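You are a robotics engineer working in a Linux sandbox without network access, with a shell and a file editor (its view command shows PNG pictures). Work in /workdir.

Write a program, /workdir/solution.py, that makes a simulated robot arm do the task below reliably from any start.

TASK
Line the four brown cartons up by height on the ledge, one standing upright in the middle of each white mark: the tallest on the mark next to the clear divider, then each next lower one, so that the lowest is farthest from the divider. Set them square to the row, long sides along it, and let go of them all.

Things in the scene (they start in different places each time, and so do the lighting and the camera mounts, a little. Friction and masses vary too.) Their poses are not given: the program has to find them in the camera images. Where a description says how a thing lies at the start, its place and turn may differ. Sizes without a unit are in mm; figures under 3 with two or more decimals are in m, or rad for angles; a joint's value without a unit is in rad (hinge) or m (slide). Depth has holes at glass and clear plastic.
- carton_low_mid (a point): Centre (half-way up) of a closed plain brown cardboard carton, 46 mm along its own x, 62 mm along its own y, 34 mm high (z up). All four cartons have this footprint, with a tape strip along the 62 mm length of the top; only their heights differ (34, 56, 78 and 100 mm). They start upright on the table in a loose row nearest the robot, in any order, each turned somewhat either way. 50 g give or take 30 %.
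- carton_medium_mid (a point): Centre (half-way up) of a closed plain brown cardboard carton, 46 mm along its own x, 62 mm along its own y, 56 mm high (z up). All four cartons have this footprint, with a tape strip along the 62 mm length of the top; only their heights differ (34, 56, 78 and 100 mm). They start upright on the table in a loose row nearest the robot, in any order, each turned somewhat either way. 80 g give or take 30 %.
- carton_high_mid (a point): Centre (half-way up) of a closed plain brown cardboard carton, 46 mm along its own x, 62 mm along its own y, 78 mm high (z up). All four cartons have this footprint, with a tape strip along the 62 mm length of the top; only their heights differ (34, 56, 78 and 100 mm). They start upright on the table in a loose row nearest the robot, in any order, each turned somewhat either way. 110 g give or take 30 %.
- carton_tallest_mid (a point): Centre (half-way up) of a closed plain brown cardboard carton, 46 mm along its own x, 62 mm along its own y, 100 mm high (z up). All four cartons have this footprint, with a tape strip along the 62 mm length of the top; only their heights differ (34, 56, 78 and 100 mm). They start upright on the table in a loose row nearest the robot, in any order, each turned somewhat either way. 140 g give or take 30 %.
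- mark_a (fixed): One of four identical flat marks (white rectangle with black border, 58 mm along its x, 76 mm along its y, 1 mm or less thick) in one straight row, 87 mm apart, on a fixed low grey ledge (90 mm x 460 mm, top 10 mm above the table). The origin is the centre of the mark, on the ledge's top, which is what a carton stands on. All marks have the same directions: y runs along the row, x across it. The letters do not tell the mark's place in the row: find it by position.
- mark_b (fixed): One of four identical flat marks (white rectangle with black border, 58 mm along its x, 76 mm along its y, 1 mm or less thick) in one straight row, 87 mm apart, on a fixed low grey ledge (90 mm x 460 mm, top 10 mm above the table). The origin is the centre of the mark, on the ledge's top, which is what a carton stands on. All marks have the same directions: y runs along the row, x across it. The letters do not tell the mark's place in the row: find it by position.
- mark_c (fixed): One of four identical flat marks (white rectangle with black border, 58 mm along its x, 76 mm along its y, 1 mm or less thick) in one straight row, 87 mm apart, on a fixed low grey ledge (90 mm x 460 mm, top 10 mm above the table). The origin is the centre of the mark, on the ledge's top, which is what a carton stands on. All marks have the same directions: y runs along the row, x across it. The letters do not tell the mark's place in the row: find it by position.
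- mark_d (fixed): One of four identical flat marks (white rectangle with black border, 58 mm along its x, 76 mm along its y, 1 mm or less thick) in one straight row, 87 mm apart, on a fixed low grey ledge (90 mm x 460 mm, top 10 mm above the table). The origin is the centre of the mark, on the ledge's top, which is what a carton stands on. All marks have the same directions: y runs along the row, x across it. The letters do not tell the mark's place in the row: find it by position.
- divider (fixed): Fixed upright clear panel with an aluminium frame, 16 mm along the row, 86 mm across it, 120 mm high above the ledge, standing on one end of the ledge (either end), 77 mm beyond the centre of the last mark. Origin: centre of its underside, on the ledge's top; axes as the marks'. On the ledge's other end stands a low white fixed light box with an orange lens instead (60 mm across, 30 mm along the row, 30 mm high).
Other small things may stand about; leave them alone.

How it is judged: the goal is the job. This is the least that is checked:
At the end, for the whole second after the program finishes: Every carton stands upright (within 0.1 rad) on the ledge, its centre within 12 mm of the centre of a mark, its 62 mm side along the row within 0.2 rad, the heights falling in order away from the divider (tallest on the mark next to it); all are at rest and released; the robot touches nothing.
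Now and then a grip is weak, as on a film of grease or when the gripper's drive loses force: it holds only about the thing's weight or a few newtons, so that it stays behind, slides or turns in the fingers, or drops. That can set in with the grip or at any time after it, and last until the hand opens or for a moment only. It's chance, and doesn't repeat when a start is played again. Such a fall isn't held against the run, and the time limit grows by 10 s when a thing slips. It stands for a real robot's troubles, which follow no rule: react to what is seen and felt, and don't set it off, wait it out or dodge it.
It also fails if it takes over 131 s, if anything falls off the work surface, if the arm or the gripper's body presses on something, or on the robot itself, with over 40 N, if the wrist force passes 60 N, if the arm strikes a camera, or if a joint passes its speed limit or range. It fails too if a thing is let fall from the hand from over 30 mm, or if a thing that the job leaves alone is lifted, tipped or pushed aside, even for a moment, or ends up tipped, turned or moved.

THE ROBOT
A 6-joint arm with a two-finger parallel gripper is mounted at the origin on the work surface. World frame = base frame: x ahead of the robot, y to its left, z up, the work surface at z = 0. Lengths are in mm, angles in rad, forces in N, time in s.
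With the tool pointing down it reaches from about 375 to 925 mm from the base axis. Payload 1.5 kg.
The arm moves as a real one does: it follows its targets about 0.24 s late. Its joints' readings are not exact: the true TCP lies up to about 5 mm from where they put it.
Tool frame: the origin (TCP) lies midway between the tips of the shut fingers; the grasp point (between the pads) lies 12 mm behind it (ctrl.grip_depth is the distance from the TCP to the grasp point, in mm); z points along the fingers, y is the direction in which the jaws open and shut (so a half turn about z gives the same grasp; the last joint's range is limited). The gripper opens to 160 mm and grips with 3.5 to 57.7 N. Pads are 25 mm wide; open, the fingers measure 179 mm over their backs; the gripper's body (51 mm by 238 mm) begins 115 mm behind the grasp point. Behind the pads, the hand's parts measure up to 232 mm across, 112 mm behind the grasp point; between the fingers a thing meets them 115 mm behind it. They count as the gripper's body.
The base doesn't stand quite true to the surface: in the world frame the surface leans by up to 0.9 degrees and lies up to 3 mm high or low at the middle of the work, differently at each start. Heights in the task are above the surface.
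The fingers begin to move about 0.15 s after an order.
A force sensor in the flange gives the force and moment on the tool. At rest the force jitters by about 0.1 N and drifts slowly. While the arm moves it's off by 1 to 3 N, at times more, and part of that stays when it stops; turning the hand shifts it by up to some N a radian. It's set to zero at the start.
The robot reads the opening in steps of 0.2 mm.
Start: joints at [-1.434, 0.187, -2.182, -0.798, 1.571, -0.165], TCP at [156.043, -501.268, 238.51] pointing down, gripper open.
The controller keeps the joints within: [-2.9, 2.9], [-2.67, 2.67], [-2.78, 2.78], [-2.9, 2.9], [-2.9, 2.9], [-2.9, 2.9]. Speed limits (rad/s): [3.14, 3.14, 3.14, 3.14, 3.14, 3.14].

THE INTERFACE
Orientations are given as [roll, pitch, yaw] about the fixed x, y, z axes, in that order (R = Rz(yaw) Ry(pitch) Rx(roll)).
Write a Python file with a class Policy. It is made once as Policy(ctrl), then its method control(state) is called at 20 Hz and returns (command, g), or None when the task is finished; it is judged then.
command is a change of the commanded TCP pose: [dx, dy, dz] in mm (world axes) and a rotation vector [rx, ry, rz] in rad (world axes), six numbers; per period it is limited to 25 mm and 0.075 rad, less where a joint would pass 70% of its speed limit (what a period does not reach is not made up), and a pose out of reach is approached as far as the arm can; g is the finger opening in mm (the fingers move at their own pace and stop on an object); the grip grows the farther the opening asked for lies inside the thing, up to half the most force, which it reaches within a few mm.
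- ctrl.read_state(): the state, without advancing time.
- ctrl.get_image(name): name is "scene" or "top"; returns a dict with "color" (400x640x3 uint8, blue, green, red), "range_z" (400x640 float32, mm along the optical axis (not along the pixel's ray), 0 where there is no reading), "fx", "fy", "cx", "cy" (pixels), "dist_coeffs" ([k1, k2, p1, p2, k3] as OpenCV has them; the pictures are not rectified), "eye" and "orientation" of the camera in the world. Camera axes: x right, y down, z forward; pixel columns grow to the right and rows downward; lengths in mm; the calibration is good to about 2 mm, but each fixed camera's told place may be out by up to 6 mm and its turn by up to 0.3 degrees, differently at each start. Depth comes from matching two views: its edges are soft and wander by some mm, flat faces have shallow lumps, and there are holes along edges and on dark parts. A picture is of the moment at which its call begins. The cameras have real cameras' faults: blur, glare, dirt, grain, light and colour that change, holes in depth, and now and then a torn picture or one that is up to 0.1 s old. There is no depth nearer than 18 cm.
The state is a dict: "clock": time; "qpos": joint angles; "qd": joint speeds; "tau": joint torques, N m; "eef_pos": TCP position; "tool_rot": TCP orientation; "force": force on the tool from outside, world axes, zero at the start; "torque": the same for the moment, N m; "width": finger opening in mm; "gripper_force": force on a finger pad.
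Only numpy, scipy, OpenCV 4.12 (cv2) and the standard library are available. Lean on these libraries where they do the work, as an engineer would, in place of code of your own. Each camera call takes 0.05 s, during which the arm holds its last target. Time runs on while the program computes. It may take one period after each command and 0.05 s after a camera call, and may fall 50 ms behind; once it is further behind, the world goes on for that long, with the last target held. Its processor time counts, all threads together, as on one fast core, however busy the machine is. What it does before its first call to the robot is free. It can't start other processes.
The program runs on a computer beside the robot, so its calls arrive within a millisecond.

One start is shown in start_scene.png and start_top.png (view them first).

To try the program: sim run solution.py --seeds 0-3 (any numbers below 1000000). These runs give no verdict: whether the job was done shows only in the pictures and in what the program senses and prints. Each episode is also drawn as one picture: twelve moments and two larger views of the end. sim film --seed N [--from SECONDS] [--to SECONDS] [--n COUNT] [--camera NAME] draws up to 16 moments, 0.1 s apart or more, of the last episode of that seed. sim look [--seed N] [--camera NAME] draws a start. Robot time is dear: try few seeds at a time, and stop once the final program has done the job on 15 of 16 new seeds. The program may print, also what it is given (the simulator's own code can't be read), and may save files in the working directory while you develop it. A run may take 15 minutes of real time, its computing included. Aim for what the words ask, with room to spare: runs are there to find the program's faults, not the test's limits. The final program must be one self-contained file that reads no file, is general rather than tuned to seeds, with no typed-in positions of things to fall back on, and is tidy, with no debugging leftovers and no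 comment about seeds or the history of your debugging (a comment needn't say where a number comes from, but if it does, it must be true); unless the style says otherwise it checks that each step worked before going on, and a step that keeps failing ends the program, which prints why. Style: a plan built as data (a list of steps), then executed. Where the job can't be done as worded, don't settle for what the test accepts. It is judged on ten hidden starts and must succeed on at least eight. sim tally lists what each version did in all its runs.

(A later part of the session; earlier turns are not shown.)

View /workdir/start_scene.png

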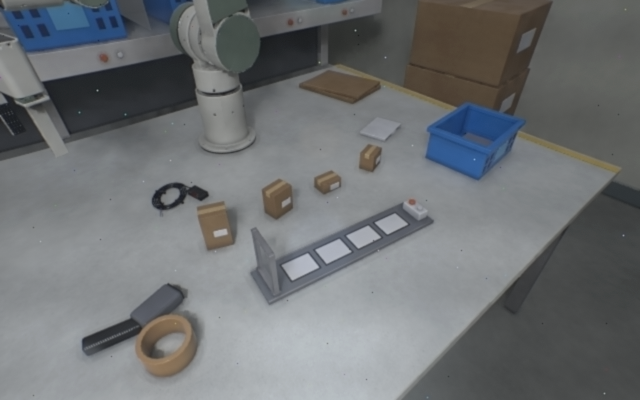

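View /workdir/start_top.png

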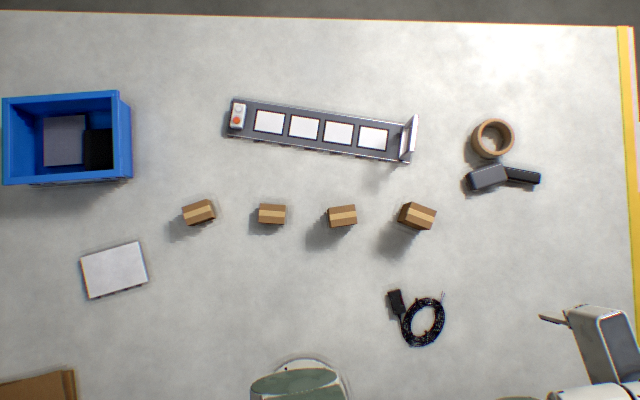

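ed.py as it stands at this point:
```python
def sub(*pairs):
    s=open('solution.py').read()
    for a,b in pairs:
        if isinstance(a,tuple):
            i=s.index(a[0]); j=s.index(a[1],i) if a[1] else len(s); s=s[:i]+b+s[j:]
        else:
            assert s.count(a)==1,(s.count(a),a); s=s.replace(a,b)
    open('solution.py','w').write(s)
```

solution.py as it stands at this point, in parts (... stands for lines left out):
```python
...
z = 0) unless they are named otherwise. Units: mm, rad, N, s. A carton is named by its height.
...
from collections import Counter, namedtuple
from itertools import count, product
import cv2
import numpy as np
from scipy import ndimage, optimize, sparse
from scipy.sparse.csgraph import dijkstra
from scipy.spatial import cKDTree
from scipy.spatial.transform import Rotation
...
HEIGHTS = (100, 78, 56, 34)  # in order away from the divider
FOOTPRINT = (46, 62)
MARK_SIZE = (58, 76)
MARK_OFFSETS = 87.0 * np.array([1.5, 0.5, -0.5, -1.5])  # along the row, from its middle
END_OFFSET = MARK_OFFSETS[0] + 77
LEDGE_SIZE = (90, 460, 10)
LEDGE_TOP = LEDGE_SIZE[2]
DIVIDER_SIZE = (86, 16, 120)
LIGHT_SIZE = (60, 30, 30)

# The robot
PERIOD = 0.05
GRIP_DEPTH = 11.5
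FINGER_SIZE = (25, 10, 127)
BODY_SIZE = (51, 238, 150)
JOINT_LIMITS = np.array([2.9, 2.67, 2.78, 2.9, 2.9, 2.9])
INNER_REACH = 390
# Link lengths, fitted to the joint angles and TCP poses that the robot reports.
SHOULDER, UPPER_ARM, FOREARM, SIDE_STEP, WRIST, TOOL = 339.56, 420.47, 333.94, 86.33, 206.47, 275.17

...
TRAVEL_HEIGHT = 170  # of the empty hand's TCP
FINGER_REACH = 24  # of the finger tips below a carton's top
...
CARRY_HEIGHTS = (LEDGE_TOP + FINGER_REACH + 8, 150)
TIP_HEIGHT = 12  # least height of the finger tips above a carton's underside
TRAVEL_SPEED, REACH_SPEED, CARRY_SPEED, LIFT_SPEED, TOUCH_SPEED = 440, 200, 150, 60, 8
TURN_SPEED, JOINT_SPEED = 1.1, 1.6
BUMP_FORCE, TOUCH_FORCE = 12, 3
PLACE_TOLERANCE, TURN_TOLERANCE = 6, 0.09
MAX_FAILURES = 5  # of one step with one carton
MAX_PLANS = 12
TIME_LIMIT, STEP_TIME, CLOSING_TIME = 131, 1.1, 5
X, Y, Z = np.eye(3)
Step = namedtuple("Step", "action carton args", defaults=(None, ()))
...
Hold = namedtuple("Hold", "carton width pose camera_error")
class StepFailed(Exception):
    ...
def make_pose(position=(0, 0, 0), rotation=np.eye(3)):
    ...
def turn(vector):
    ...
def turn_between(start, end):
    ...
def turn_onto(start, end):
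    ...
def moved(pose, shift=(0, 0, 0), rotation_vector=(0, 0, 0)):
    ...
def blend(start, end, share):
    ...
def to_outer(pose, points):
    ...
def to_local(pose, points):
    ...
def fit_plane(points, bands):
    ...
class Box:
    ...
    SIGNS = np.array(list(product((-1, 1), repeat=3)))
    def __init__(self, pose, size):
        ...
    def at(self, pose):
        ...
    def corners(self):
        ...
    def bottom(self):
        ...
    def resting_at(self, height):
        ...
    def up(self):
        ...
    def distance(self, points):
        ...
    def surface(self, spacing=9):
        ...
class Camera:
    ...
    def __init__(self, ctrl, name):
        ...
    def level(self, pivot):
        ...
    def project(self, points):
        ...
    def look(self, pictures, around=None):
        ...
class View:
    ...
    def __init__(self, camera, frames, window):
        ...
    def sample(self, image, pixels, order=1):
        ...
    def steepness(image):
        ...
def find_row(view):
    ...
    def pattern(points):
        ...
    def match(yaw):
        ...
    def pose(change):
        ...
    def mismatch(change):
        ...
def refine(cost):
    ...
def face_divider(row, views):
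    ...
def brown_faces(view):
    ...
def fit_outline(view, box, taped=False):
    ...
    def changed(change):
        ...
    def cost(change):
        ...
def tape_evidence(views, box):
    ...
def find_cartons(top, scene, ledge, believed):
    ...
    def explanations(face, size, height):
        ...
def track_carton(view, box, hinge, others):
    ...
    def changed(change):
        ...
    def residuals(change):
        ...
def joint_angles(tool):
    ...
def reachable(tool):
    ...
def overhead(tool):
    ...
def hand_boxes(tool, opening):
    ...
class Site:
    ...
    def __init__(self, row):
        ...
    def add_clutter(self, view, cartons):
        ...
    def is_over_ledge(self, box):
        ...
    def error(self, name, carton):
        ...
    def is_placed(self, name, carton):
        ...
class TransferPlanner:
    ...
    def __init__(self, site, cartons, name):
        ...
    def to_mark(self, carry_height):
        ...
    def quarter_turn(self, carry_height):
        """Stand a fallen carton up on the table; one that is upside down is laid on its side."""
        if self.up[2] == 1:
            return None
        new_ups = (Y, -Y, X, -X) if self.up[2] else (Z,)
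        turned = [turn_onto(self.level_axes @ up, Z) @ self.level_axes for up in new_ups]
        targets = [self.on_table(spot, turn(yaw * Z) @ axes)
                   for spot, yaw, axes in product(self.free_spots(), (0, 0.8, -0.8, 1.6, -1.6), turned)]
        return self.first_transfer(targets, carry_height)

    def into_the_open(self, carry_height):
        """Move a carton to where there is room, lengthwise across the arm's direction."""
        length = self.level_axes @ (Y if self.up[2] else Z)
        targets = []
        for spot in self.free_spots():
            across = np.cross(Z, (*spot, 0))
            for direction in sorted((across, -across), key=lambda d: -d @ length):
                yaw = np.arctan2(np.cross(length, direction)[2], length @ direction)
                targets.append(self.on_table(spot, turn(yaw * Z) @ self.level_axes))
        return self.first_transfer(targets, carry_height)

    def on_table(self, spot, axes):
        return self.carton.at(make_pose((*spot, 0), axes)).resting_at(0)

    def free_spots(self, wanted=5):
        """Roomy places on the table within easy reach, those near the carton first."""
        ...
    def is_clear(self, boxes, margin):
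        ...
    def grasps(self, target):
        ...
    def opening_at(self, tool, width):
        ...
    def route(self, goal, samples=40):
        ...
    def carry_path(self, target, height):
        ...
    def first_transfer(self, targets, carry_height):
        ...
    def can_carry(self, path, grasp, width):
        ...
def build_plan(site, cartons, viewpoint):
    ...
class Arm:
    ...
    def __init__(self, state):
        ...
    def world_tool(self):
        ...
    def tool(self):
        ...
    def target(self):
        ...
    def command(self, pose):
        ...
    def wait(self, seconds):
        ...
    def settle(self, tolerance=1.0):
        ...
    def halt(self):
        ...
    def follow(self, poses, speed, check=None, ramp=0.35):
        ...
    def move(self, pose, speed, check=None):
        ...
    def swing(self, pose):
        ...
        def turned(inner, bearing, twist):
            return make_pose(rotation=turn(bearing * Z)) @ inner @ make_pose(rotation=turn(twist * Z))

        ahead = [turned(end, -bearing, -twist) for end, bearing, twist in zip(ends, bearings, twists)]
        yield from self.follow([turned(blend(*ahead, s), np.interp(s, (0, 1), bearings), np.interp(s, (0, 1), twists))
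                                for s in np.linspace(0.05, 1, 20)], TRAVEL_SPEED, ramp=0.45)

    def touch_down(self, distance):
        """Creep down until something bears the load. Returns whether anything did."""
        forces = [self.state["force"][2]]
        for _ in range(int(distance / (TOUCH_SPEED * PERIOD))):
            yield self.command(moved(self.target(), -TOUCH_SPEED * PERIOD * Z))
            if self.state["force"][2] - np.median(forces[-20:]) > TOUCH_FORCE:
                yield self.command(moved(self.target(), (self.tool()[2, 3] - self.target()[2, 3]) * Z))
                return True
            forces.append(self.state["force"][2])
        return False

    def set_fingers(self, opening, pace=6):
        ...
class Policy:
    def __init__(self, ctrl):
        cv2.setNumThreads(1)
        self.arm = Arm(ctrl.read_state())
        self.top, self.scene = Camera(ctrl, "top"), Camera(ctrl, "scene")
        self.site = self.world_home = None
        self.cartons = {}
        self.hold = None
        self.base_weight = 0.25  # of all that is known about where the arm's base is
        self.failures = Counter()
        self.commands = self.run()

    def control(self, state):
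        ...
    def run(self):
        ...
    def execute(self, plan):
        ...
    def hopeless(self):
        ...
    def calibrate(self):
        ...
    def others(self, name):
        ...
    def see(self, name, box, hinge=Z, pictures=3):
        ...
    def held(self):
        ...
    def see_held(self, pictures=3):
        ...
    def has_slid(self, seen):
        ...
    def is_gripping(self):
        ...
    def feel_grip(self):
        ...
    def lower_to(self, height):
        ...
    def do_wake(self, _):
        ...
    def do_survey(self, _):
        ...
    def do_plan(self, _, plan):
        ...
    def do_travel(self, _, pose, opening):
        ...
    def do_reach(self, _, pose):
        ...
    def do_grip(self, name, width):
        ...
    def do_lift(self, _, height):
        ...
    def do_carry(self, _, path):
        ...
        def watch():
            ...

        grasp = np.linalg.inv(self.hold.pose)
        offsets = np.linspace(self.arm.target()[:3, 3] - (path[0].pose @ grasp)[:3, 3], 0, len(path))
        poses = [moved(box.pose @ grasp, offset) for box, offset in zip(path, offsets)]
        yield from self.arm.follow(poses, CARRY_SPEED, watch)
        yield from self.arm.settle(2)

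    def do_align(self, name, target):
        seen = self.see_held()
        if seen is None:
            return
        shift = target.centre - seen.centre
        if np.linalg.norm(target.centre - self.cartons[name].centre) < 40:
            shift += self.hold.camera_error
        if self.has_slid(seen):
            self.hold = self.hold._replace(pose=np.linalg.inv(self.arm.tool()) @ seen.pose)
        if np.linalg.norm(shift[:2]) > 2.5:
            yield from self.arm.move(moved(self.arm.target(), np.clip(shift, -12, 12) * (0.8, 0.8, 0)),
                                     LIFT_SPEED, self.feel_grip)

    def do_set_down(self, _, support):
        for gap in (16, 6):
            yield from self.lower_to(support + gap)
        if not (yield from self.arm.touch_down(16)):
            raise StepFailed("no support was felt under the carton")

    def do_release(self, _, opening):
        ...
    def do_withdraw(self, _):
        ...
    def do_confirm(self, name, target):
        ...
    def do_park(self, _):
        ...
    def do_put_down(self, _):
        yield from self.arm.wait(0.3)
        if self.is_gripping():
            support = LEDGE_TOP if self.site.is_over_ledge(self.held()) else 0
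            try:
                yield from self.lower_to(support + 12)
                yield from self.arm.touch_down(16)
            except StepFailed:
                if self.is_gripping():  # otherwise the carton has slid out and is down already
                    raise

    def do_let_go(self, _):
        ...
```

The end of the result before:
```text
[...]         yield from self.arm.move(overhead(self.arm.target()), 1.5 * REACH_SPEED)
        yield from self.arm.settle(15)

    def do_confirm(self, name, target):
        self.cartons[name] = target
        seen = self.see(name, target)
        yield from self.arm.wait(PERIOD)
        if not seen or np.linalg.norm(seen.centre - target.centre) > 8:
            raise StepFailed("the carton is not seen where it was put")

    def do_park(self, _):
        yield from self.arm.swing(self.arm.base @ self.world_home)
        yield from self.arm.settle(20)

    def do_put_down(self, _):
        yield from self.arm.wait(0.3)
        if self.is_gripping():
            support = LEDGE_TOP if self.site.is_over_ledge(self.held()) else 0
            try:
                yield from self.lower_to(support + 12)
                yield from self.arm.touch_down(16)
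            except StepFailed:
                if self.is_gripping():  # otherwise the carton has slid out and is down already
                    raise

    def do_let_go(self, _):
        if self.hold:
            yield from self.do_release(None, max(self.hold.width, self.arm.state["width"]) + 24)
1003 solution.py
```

```bash
cd /workdir; python3 - <<'E'
from ed import sub
sub(('''                targets.append(self.on_table(spot, turn(yaw * Z) @ self.level_axes))
        return self.first_transfer(targets, carry_height)
''','''                targets.append(self.on_table(spot, turn(yaw * Z) @ self.level_axes))
        return self.first_transfer(targets if self.up[2] else filter(self.can_stand_up, targets), carry_height)

    def can_stand_up(self, lying):
        standing = self.on_table(lying.centre[:2], turn_onto(lying.axes @ Z, Z) @ lying.axes)
        return any(all(self.opening_at(box.pose @ grasp, width) for box in (lying, standing))
                   for grasp, width in self.grasps(standing))
'''),
("        for spot in self.free_spots():","        for spot in self.free_spots(10):"),
("product(self.free_spots(),","product(self.free_spots(5),"),("wanted=5","wanted"),
("    def do_align(self, name, target):\n","    def do_align(self, name, target):\n        self.feel_grip()\n"),
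("        self.base_weight = 0.25  # of all that is known about where the arm's base is","        self.base_weight = 0.25  # weight of the evidence so far for the arm's place in the table frame"))
E
OMP_NUM_THREADS=1 python3 off3.py && sim run solution.py --seeds 100-105
```

```text
Counter({('up', (1, True, False)): 64, ('lie', (2, True, False)): 15, ('lie', (3, True, False)): 15, ('lie', (3, True, True)): 2}) [0.1 0.3 1.1]
seed 100: ran (61.21 s, 1.46 s of it while the program computed)
  peaks (forces smoothed over 0.04 s; joint_speed as a share of its limit): {'wrist_N': 10.41, 'joint_speed': 0.35}
  printed:
    40.4 s: step 'confirm' (56 mm carton) failed: the carton is not seen where it was put.
    Done: every carton stands on its mark, within 1.9 mm and 0.02 rad.
seed 101: ran (58.11 s, 1.01 s of it while the program computed)
  peaks (forces smoothed over 0.04 s; joint_speed as a share of its limit): {'wrist_N': 12.21, 'joint_speed': 0.41}
  printed:
    Done: every carton stands on its mark, within 2.2 mm and 0.02 rad.
seed 102: ran (57.45 s, 0.95 s of it while the program computed)
  peaks (forces smoothed over 0.04 s; joint_speed as a share of its limit): {'wrist_N': 8.64, 'joint_speed': 0.43}
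  printed:
    Done: every carton stands on its mark, within 4.3 mm and 0.04 rad.
seed 103: ran (56.7 s, 0.9 s of it while the program computed)
  peaks (forces smoothed over 0.04 s; joint_speed as a share of its limit): {'wrist_N': 8.21, 'joint_speed': 0.34}
  printed:
    Done: every carton stands on its mark, within 3.1 mm and 0.03 rad.
seed 104: ran (57.83 s, 0.83 s of it while the program computed)
  peaks (forces smoothed over 0.04 s; joint_speed as a share of its limit): {'wrist_N': 10.27, 'joint_speed': 0.42}
  printed:
    Done: every carton stands on its mark, within 4.1 mm and 0.03 rad.
seed 105: ran (57.16 s, 0.96 s of it while the program computed)
  peaks (forces smoothed over 0.04 s; joint_speed as a share of its limit): {'wrist_N': 10.18, 'joint_speed': 0.32}
  printed:
    Done: every carton stands on its mark, within 3.3 mm and 0.02 rad.
seed 100 drawn, picture: /workdir/pics/film_32_100.png
seed 101 drawn, picture: /workdir/pics/film_32_101.png
seed 102 drawn, picture: /workdir/pics/film_32_102.png
seed 103 drawn, picture: /workdir/pics/film_32_103.png
seed 104 drawn, picture: /workdir/pics/film_32_104.png
seed 105 drawn, picture: /workdir/pics/film_32_105.png
6 run
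```

```bash
cd /workdir; sim run solution.py --seeds 106-115 | grep -v drawn; python3 - <<'E'
import cv2,glob,numpy as np
t=[]
for s in range(100,116):
    im=cv2.imread(glob.glob(f'pics/film_*_{s}.png')[-1])
    a=cv2.resize(im[780:930,150:440],None,fx=1.6,fy=1.6,interpolation=2); b=cv2.resize(im[820:1020,770:1090],None,fx=1.2,fy=1.2,interpolation=2)
    x=np.hstack([a,b]); cv2.putText(x,str(s),(5,20),0,.7,(0,255,255),2); t.append(x)
cv2.imwrite('pics/ends.png',np.vstack([np.hstack(t[i:i+2]) for i in range(0,16,2)]))
E
sim tally
```

View /workdir/pics/ends.png

```text
seed 106: ran (65.52 s, 1.42 s of it while the program computed)
  peaks (forces smoothed over 0.04 s; joint_speed as a share of its limit): {'wrist_N': 18.9, 'joint_speed': 0.49}
  printed:
    15.8 s: step 'set_down' (34 mm carton) failed: no support was felt under the carton.
    Done: every carton stands on its mark, within 3.7 mm and 0.02 rad.
seed 107: ran (54.71 s, 0.86 s of it while the program computed)
  peaks (forces smoothed over 0.04 s; joint_speed as a share of its limit): {'wrist_N': 9.52, 'joint_speed': 0.38}
  printed:
    Done: every carton stands on its mark, within 2.5 mm and 0.01 rad.
seed 108: stopped at 27.43 s: the force at the wrist passed 60 N (27.43 s, 1.0 s of it while the program computed)
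  peaks (forces smoothed over 0.04 s; joint_speed as a share of its limit): {'wrist_N': 63.65, 'joint_speed': 0.43}
  printed:
    8.6 s: step 'lift' (34 mm carton) failed: the carton is not held between the pads.
    25.8 s: step 'set_down' (34 mm carton) failed: no support was felt under the carton.
seed 109: ran (58.04 s, 0.99 s of it while the program computed)
  peaks (forces smoothed over 0.04 s; joint_speed as a share of its limit): {'wrist_N': 7.22, 'joint_speed': 0.43}
  printed:
    Done: every carton stands on its mark, within 2.5 mm and 0.01 rad.
seed 110: ran (58.78 s, 0.98 s of it while the program computed)
  peaks (forces smoothed over 0.04 s; joint_speed as a share of its limit): {'wrist_N': 7.53, 'joint_speed': 0.36}
  printed:
    Done: every carton stands on its mark, within 2.7 mm and 0.02 rad.
seed 111: ran (56.27 s, 0.97 s of it while the program computed)
  peaks (forces smoothed over 0.04 s; joint_speed as a share of its limit): {'wrist_N': 6.38, 'joint_speed': 0.34}
  printed:
    Done: every carton stands on its mark, within 2.7 mm and 0.01 rad.
seed 112: ran (57.37 s, 0.92 s of it while the program computed)
  peaks (forces smoothed over 0.04 s; joint_speed as a share of its limit): {'wrist_N': 11.93, 'joint_speed': 0.48}
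  printed:
    Done: every carton stands on its mark, within 3.7 mm and 0.01 rad.
seed 113: ran (74.58 s, 1.38 s of it while the program computed)
  peaks (forces smoothed over 0.04 s; joint_speed as a share of its limit): {'wrist_N': 10.51, 'joint_speed': 0.35}
  printed:
    24.0 s: step 'carry' (78 mm carton) failed: the carton slid in the fingers.
    Done: every carton stands on its mark, within 4.0 mm and 0.03 rad.
seed 114: ran (60.83 s, 0.93 s of it while the program computed)
  peaks (forces smoothed over 0.04 s; joint_speed as a share of its limit): {'wrist_N': 15.13, 'joint_speed': 0.46}
  printed:
    Done: every carton stands on its mark, within 2.8 mm and 0.01 rad.
seed 115: ran (70.13 s, 1.38 s of it while the program computed)
  peaks (forces smoothed over 0.04 s; joint_speed as a share of its limit): {'wrist_N': 8.16, 'joint_speed': 0.39}
  printed:
    9.2 s: step 'lift' (34 mm carton) failed: the carton is not held between the pads.
    Done: every carton stands on its mark, within 2.9 mm and 0.01 rad.
10 run
versions 1-4: 12 runs
version 5, dev.py: 1 runs, on seeds 0; peak wrist force 9 N, highest fall 0 mm, largest shift of a thing to be left alone 0 mm
version 6, dev.py: 4 runs, on seeds 1-4; peak wrist force 12 N, highest fall 2 mm, largest shift of a thing to be left alone 0 mm
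version 7, inj.py: 1 runs, on seeds 5; peak wrist force 8 N, highest fall 1 mm, largest shift of a thing to be left alone 0 mm
version 8, inj.py: 1 runs, on seeds 3; peak wrist force 9 N, highest fall 0 mm, largest shift of a thing to be left alone 0 mm
version 9, dev.py: 1 runs, on seeds 5; peak wrist force 9 N, highest fall 0 mm, largest shift of a thing to be left alone 0 mm
version 10, inj.py: 1 runs, on seeds 2; peak wrist force 65 N, highest fall 5 mm, largest shift of a thing to be left alone 0 mm
version 11, inj.py: 1 runs, on seeds 6; peak wrist force 11 N, highest fall 0 mm, largest shift of a thing to be left alone 0 mm
version 12, inj.py: 1 runs, on seeds 2; peak wrist force 9 N, highest fall 30 mm, largest shift of a thing to be left alone 0 mm
version 13, inj.py: 1 runs, on seeds 7; peak wrist force 11 N, highest fall 26 mm, largest shift of a thing to be left alone 0 mm
version 14, inj.py: 1 runs, on seeds 6; peak wrist force 12 N, highest fall 0 mm, largest shift of a thing to be left alone 0 mm
version 15, inj.py: 1 runs, on seeds 4; peak wrist force 15 N, highest fall 12 mm, largest shift of a thing to be left alone 0 mm
version 16, solution.py as it stands: 16 runs, on seeds 100-115; peak wrist force 64 N, highest fall 0 mm, largest shift of a thing to be left alone 0 mm
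```

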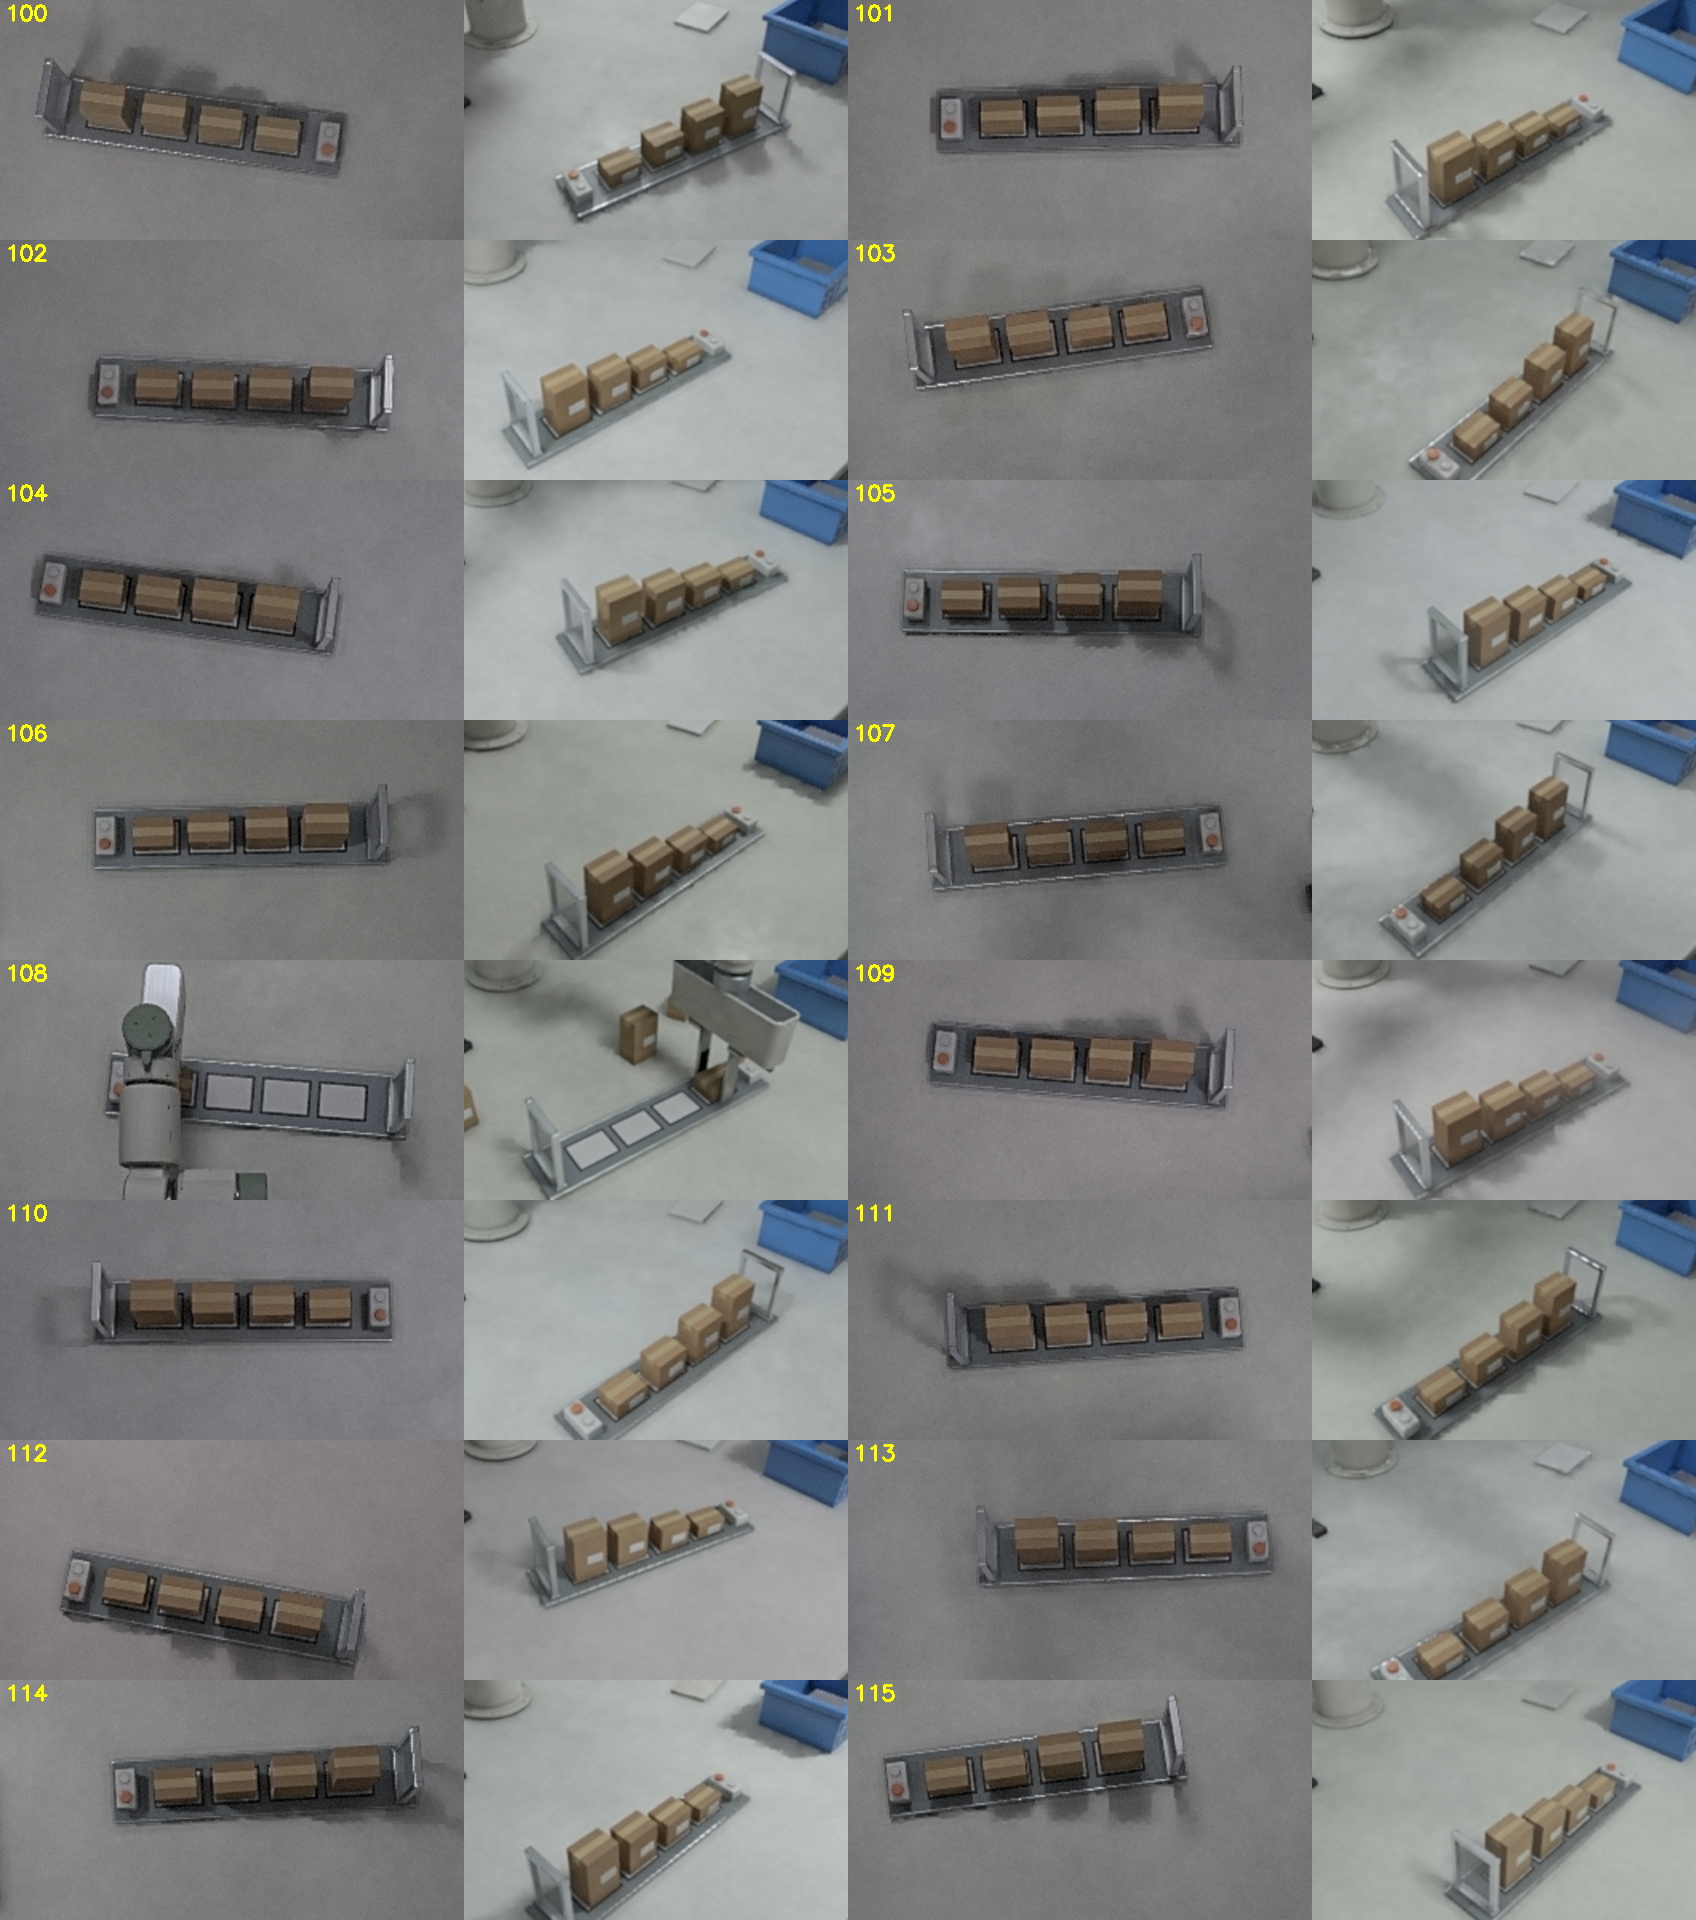

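```bash
cd /workdir; python3 - <<'E'
from ed import sub
sub((("    def touch_down","            if self.state[\"force\"][2] - np.median"),'''    def touch_down(self, distance):
        """Creep down until something bears the load, at most by a distance. Returns whether it did."""
        forces, creep = [self.state["force"][2]], TOUCH_SPEED * PERIOD
        for drop in [creep] * int(distance / creep) + [0] * LAG_PERIODS:
            yield self.command(moved(self.target(), -drop * Z))
'''),
("PERIOD = 0.05\n","PERIOD = 0.05\nLAG_PERIODS = 6\n"),
("    # Steps\n",'''    def land(self, support):
        """Creep onto a support. A weak grip slides unfelt, so stop before the finger tips get there."""
        return (yield from self.arm.touch_down(self.held().bottom() - support + TIP_HEIGHT / 3))

    # Steps
'''),
('''        if not (yield from self.arm.touch_down(16)):
            raise StepFailed("no support was felt under the carton")
''','''        if not (yield from self.land(support)):
            seen = self.see_held()
            if seen is None or seen.bottom() > support + 5:
                raise StepFailed("the carton is neither felt nor seen to be down")
'''),
("                yield from self.arm.touch_down(16)","                yield from self.land(support)"))
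E
cat > weak_tail.py <<'E'

_Q=Policy
class Policy(_Q):
    n=0
    def land(s,support):
        s.n+=1
        if s.n<=2: s.arm.opening=46.6
        r=yield from super().land(support)
        print('land',s.hold.carton,r,'tips above support %.1f'%(s.arm.tool()[2,3]-support),'bottom %.1f'%(s.held().bottom()-support))
        if s.n==1: raise StepFailed('forced')
        return r
E
cat solution.py dev_tail.py weak_tail.py > inj.py; sim run inj.py --seeds 108 | cut -c1-200
```

```text
seed 108: ran (77.28 s, 1.77 s of it while the program computed)
  peaks (forces smoothed over 0.04 s; joint_speed as a share of its limit): {'wrist_N': 8.85, 'joint_speed': 0.42}
  printed:
    land 34 False tips above support 6.5 bottom -5.5
    15.8 s: step 'set_down' (34 mm carton) failed: forced.
    15.8 set_down 34 F2 g0 w46.5 [-2.6 -0.1 -3.4 -5.6] [-1.9 -1.4 -4.7 -3.2] 
    land 34 False tips above support 6.3 bottom -5.7
    21.8 survey 100:[ 169.6 -209.8  -10. ]+0.12 78:[181.5 246.3 -10. ]+0.12 56:[ 242.  -208.2  -10. ]+0.50 34:[ 0.8 -2.   0. ]+0.02
    land 56 True tips above support 33.9 bottom 1.8
    land 78 True tips above support 55.9 bottom 1.9
    55.0 s: step 'lift' (100 mm carton) failed: the carton is not held between the pads.
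    55.0 lift 100 F2 g0 w35.2 
    59.7 survey 100:[ 172.2 -209.4  -10. ]+0.12 78:[-0.5  0.   0. ]+0.01 56:[ 0.8 -2.7  0. ]+0.01 34:[ 0.9 -2.   0. ]+0.02
    land 100 True tips above support 77.4 bottom 1.4
    75.9 survey 100:[-1.6 -0.1  0. ]+0.02 78:[-0.5  0.1  0. ]+0.01 56:[ 0.8 -2.8  0. ]+0.01 34:[ 0.9 -1.7 -0. ]+0.02
    Done: every carton stands on its mark, within 2.9 mm and 0.02 rad.
seed 108 drawn, picture: /workdir/pics/film_43_108.png
1 run
```

```bash
cd /workdir; sim run solution.py --seeds 200-207 | grep -v drawn
```

```text
seed 200: ran (57.94 s, 0.89 s of it while the program computed)
  peaks (forces smoothed over 0.04 s; joint_speed as a share of its limit): {'wrist_N': 9.79, 'joint_speed': 0.49}
  printed:
    Done: every carton stands on its mark, within 2.3 mm and 0.02 rad.
seed 201: ran (69.81 s, 1.21 s of it while the program computed)
  peaks (forces smoothed over 0.04 s; joint_speed as a share of its limit): {'wrist_N': 10.74, 'joint_speed': 0.39}
  printed:
    20.5 s: step 'lift' (56 mm carton) failed: the carton is not held between the pads.
    Done: every carton stands on its mark, within 2.3 mm and 0.03 rad.
seed 202: ran (72.34 s, 2.19 s of it while the program computed)
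  peaks (forces smoothed over 0.04 s; joint_speed as a share of its limit): {'wrist_N': 9.32, 'joint_speed': 0.51}
  printed:
    15.9 s: step 'confirm' (100 mm carton) failed: the carton is not seen where it was put.
    32.6 s: step 'confirm' (78 mm carton) failed: the carton is not seen where it was put.
    49.2 s: step 'confirm' (56 mm carton) failed: the carton is not seen where it was put.
    Done: every carton stands on its mark, within 5.9 mm and 0.02 rad.
seed 203: ran (63.97 s, 1.27 s of it while the program computed)
  peaks (forces smoothed over 0.04 s; joint_speed as a share of its limit): {'wrist_N': 8.37, 'joint_speed': 0.35}
  printed:
    39.7 s: step 'confirm' (56 mm carton) failed: the carton is not seen where it was put.
    57.0 s: step 'set_down' (34 mm carton) failed: the carton is neither felt nor seen to be down.
    Done: every carton stands on its mark, within 3.1 mm and 0.03 rad.
seed 204: ran (58.78 s, 0.88 s of it while the program computed)
  peaks (forces smoothed over 0.04 s; joint_speed as a share of its limit): {'wrist_N': 8.75, 'joint_speed': 0.33}
  printed:
    Done: every carton stands on its mark, within 2.8 mm and 0.02 rad.
seed 205: ran (69.18 s, 1.38 s of it while the program computed)
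  peaks (forces smoothed over 0.04 s; joint_speed as a share of its limit): {'wrist_N': 8.6, 'joint_speed': 0.38}
  printed:
    8.3 s: step 'lift' (34 mm carton) failed: the carton is not held between the pads.
    Done: every carton stands on its mark, within 2.3 mm and 0.02 rad.
seed 206: ran (80.93 s, 1.57 s of it while the program computed)
  peaks (forces smoothed over 0.04 s; joint_speed as a share of its limit): {'wrist_N': 12.89, 'joint_speed': 0.35}
  printed:
    20.7 s: step 'lift' (78 mm carton) failed: the carton is not held between the pads.
    41.7 s: step 'lift' (56 mm carton) failed: the carton is not held between the pads.
    Done: every carton stands on its mark, within 4.2 mm and 0.04 rad.
seed 207: ran (59.42 s, 0.92 s of it while the program computed)
  peaks (forces smoothed over 0.04 s; joint_speed as a share of its limit): {'wrist_N': 8.4, 'joint_speed': 0.36}
  printed:
    Done: every carton stands on its mark, within 2.9 mm and 0.02 rad.
8 run
```

```bash
cd /workdir; sim run solution.py --seeds 208-215 | grep -v drawn; python3 - <<'E'
import cv2,glob,numpy as np
t=[]
for s in range(200,216):
    im=cv2.imread(glob.glob(f'pics/film_*_{s}.png')[-1])
    a=cv2.resize(im[780:930,150:440],None,fx=1.6,fy=1.6,interpolation=2); b=cv2.resize(im[820:1020,770:1090],None,fx=1.2,fy=1.2,interpolation=2)
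    x=np.hstack([a,b]); cv2.putText(x,str(s),(5,20),0,.7,(0,255,255),2); t.append(x)
cv2.imwrite('pics/ends.png',np.vstack([np.hstack(t[i:i+2]) for i in range(0,16,2)]))
E
sim tally | tail -2; grep -nE "seed|open\(|pickle" solution.py
```

View /workdir/pics/ends.png

```text
seed 208: ran (78.52 s, 1.62 s of it while the program computed)
  peaks (forces smoothed over 0.04 s; joint_speed as a share of its limit): {'wrist_N': 9.17, 'joint_speed': 0.36}
  printed:
    20.7 s: step 'lift' (56 mm carton) failed: the carton is not held between the pads.
    45.6 s: step 'carry' (78 mm carton) failed: the carton slid in the fingers.
    Done: every carton stands on its mark, within 4.5 mm and 0.02 rad.
seed 209: ran (73.4 s, 1.9 s of it while the program computed)
  peaks (forces smoothed over 0.04 s; joint_speed as a share of its limit): {'wrist_N': 8.95, 'joint_speed': 0.38}
  printed:
    16.3 s: step 'confirm' (34 mm carton) failed: the carton is not seen where it was put.
    35.1 s: step 'confirm' (56 mm carton) failed: the carton is not seen where it was put.
    53.4 s: step 'confirm' (78 mm carton) failed: the carton is not seen where it was put.
    68.5 s: step 'confirm' (100 mm carton) failed: the carton is not seen where it was put.
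    Done: every carton stands on its mark, within 2.0 mm and 0.01 rad.
seed 210: ran (60.07 s, 1.02 s of it while the program computed)
  peaks (forces smoothed over 0.04 s; joint_speed as a share of its limit): {'wrist_N': 9.07, 'joint_speed': 0.46}
  printed:
    Done: every carton stands on its mark, within 3.3 mm and 0.02 rad.
seed 211: ran (58.28 s, 0.88 s of it while the program computed)
  peaks (forces smoothed over 0.04 s; joint_speed as a share of its limit): {'wrist_N': 10.43, 'joint_speed': 0.3}
  printed:
    Done: every carton stands on its mark, within 1.7 mm and 0.03 rad.
seed 212: ran (84.48 s, 1.68 s of it while the program computed)
  peaks (forces smoothed over 0.04 s; joint_speed as a share of its limit): {'wrist_N': 9.77, 'joint_speed': 0.41}
  printed:
    62.7 s: step 'lift' (56 mm carton) failed: the carton stayed behind.
    79.2 s: step 'confirm' (56 mm carton) failed: the carton is not seen where it was put.
    Done: every carton stands on its mark, within 5.5 mm and 0.02 rad.
seed 213: ran (67.25 s, 1.4 s of it while the program computed)
  peaks (forces smoothed over 0.04 s; joint_speed as a share of its limit): {'wrist_N': 9.19, 'joint_speed': 0.47}
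  printed:
    8.3 s: step 'lift' (100 mm carton) failed: the carton is not held between the pads.
    Done: every carton stands on its mark, within 3.7 mm and 0.02 rad.
seed 214: ran (56.53 s, 0.93 s of it while the program computed)
  peaks (forces smoothed over 0.04 s; joint_speed as a share of its limit): {'wrist_N': 10.71, 'joint_speed': 0.45}
  printed:
    Done: every carton stands on its mark, within 2.0 mm and 0.02 rad.
seed 215: ran (61.48 s, 1.02 s of it while the program computed)
  peaks (forces smoothed over 0.04 s; joint_speed as a share of its limit): {'wrist_N': 10.72, 'joint_speed': 0.38}
  printed:
    Done: every carton stands on its mark, within 5.3 mm and 0.01 rad.
8 run
version 17, inj.py: 1 runs, on seeds 108; peak wrist force 9 N, highest fall 1 mm, largest shift of a thing to be left alone 0 mm
version 18, solution.py as it stands: 16 runs, on seeds 200-215; peak wrist force 13 N, highest fall 16 mm, largest shift of a thing to be left alone 0 mm
511:    def into_the_open(self, carry_height):
```

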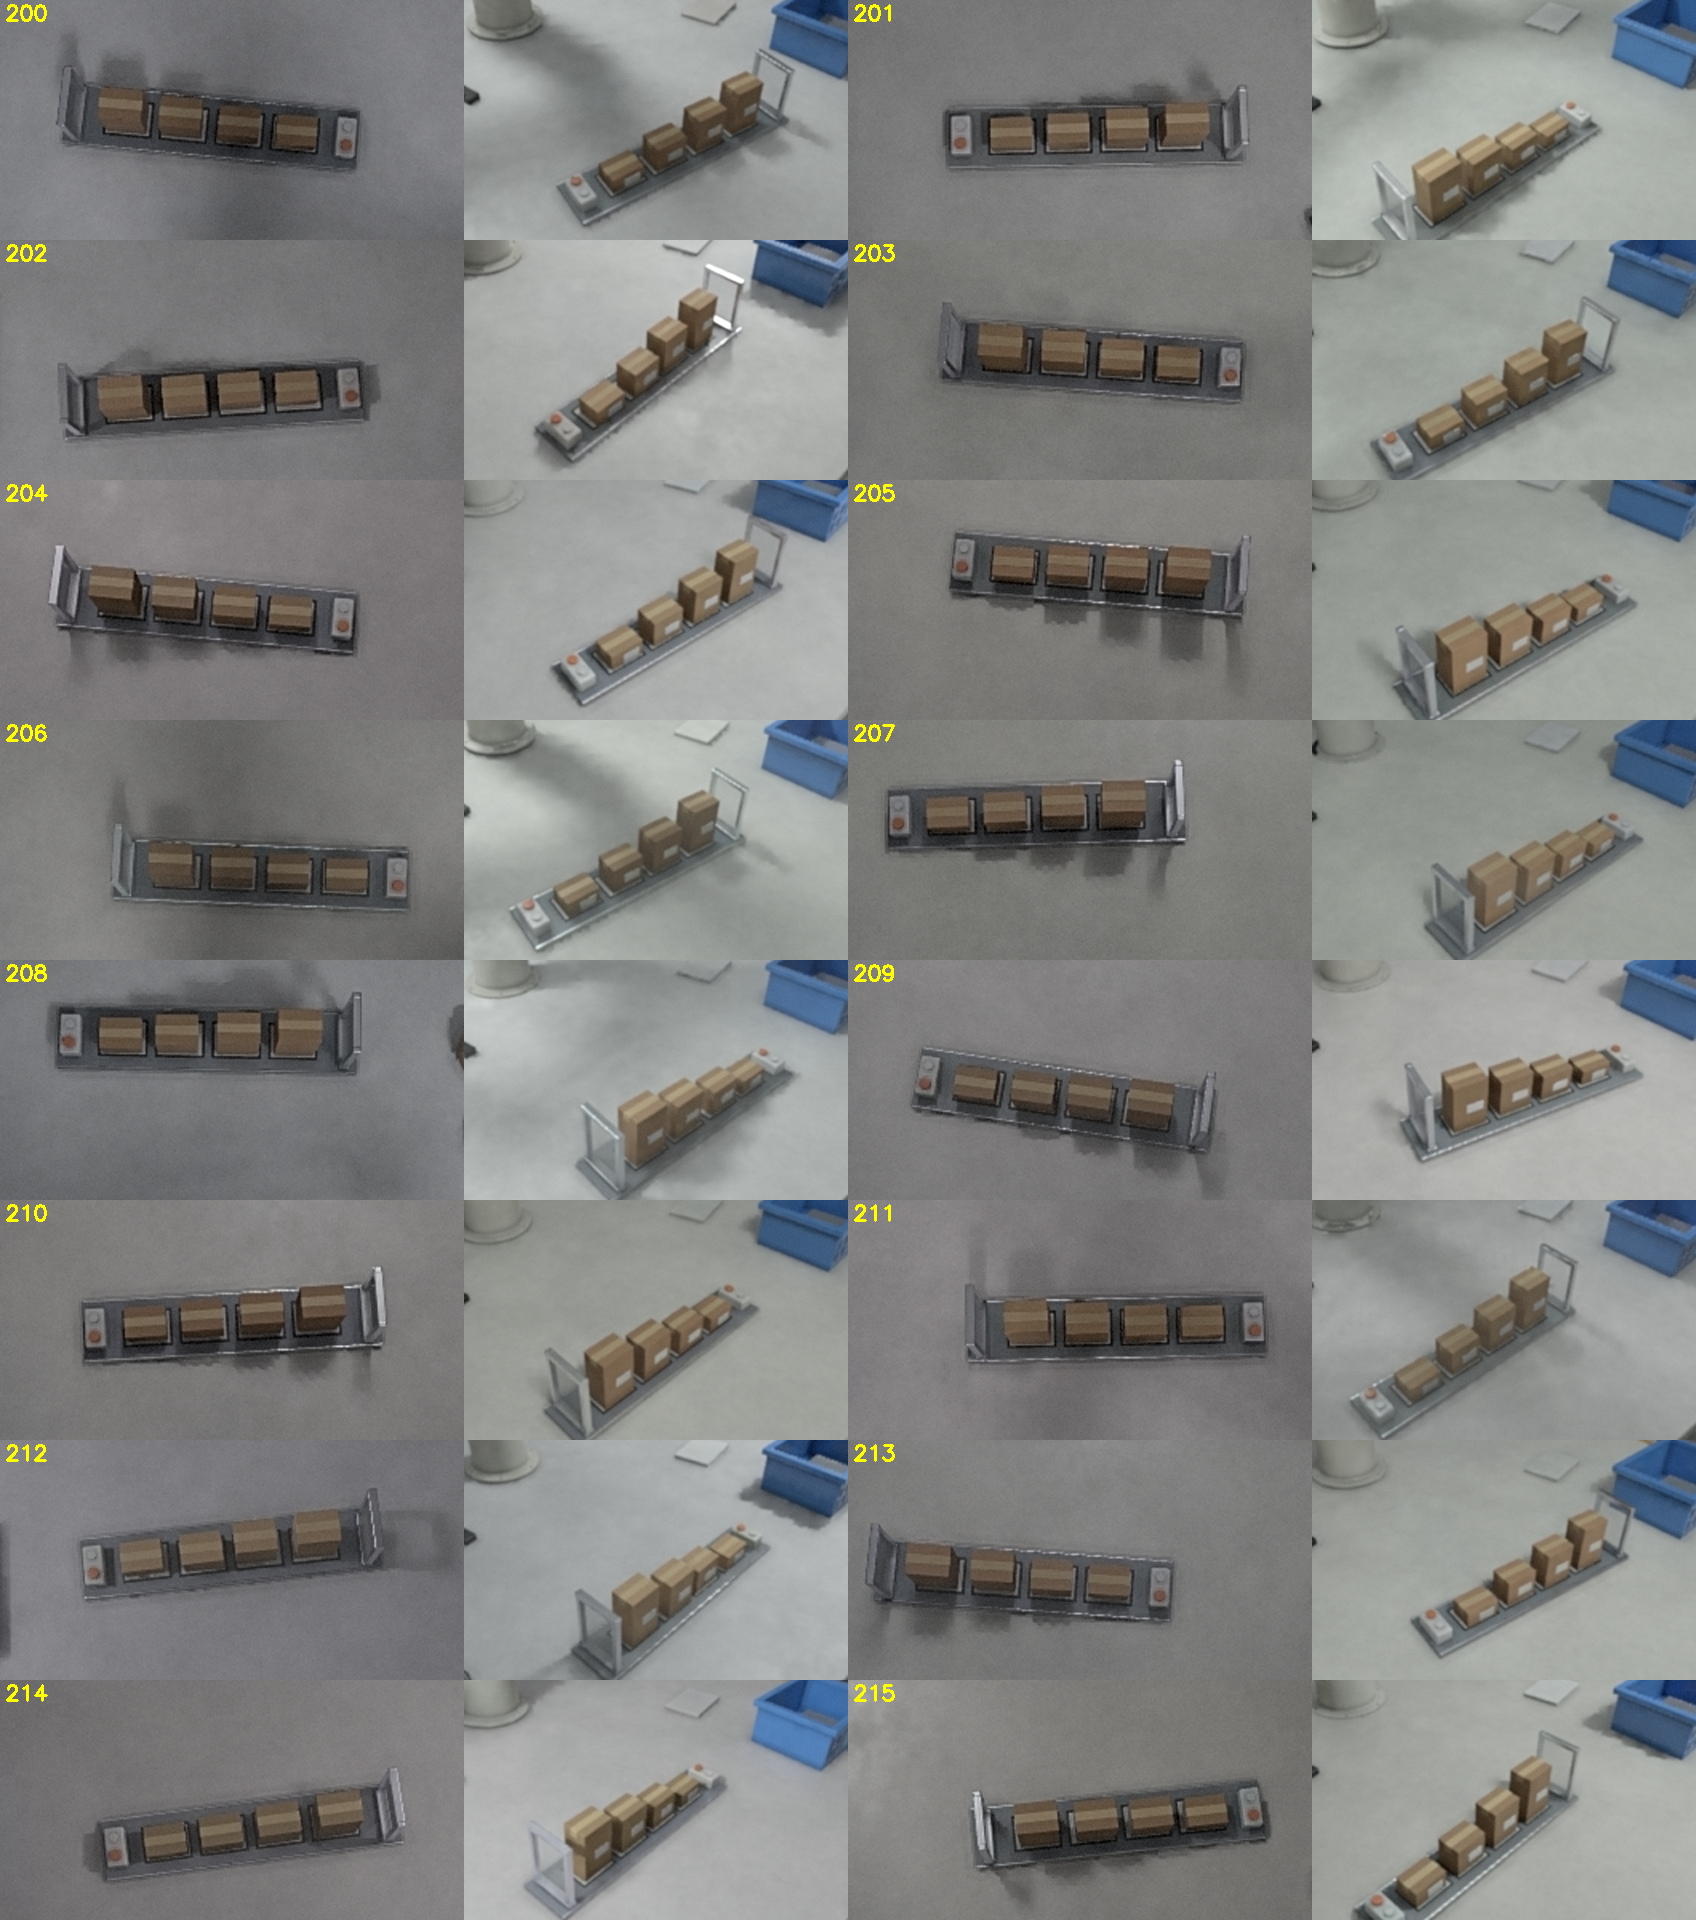

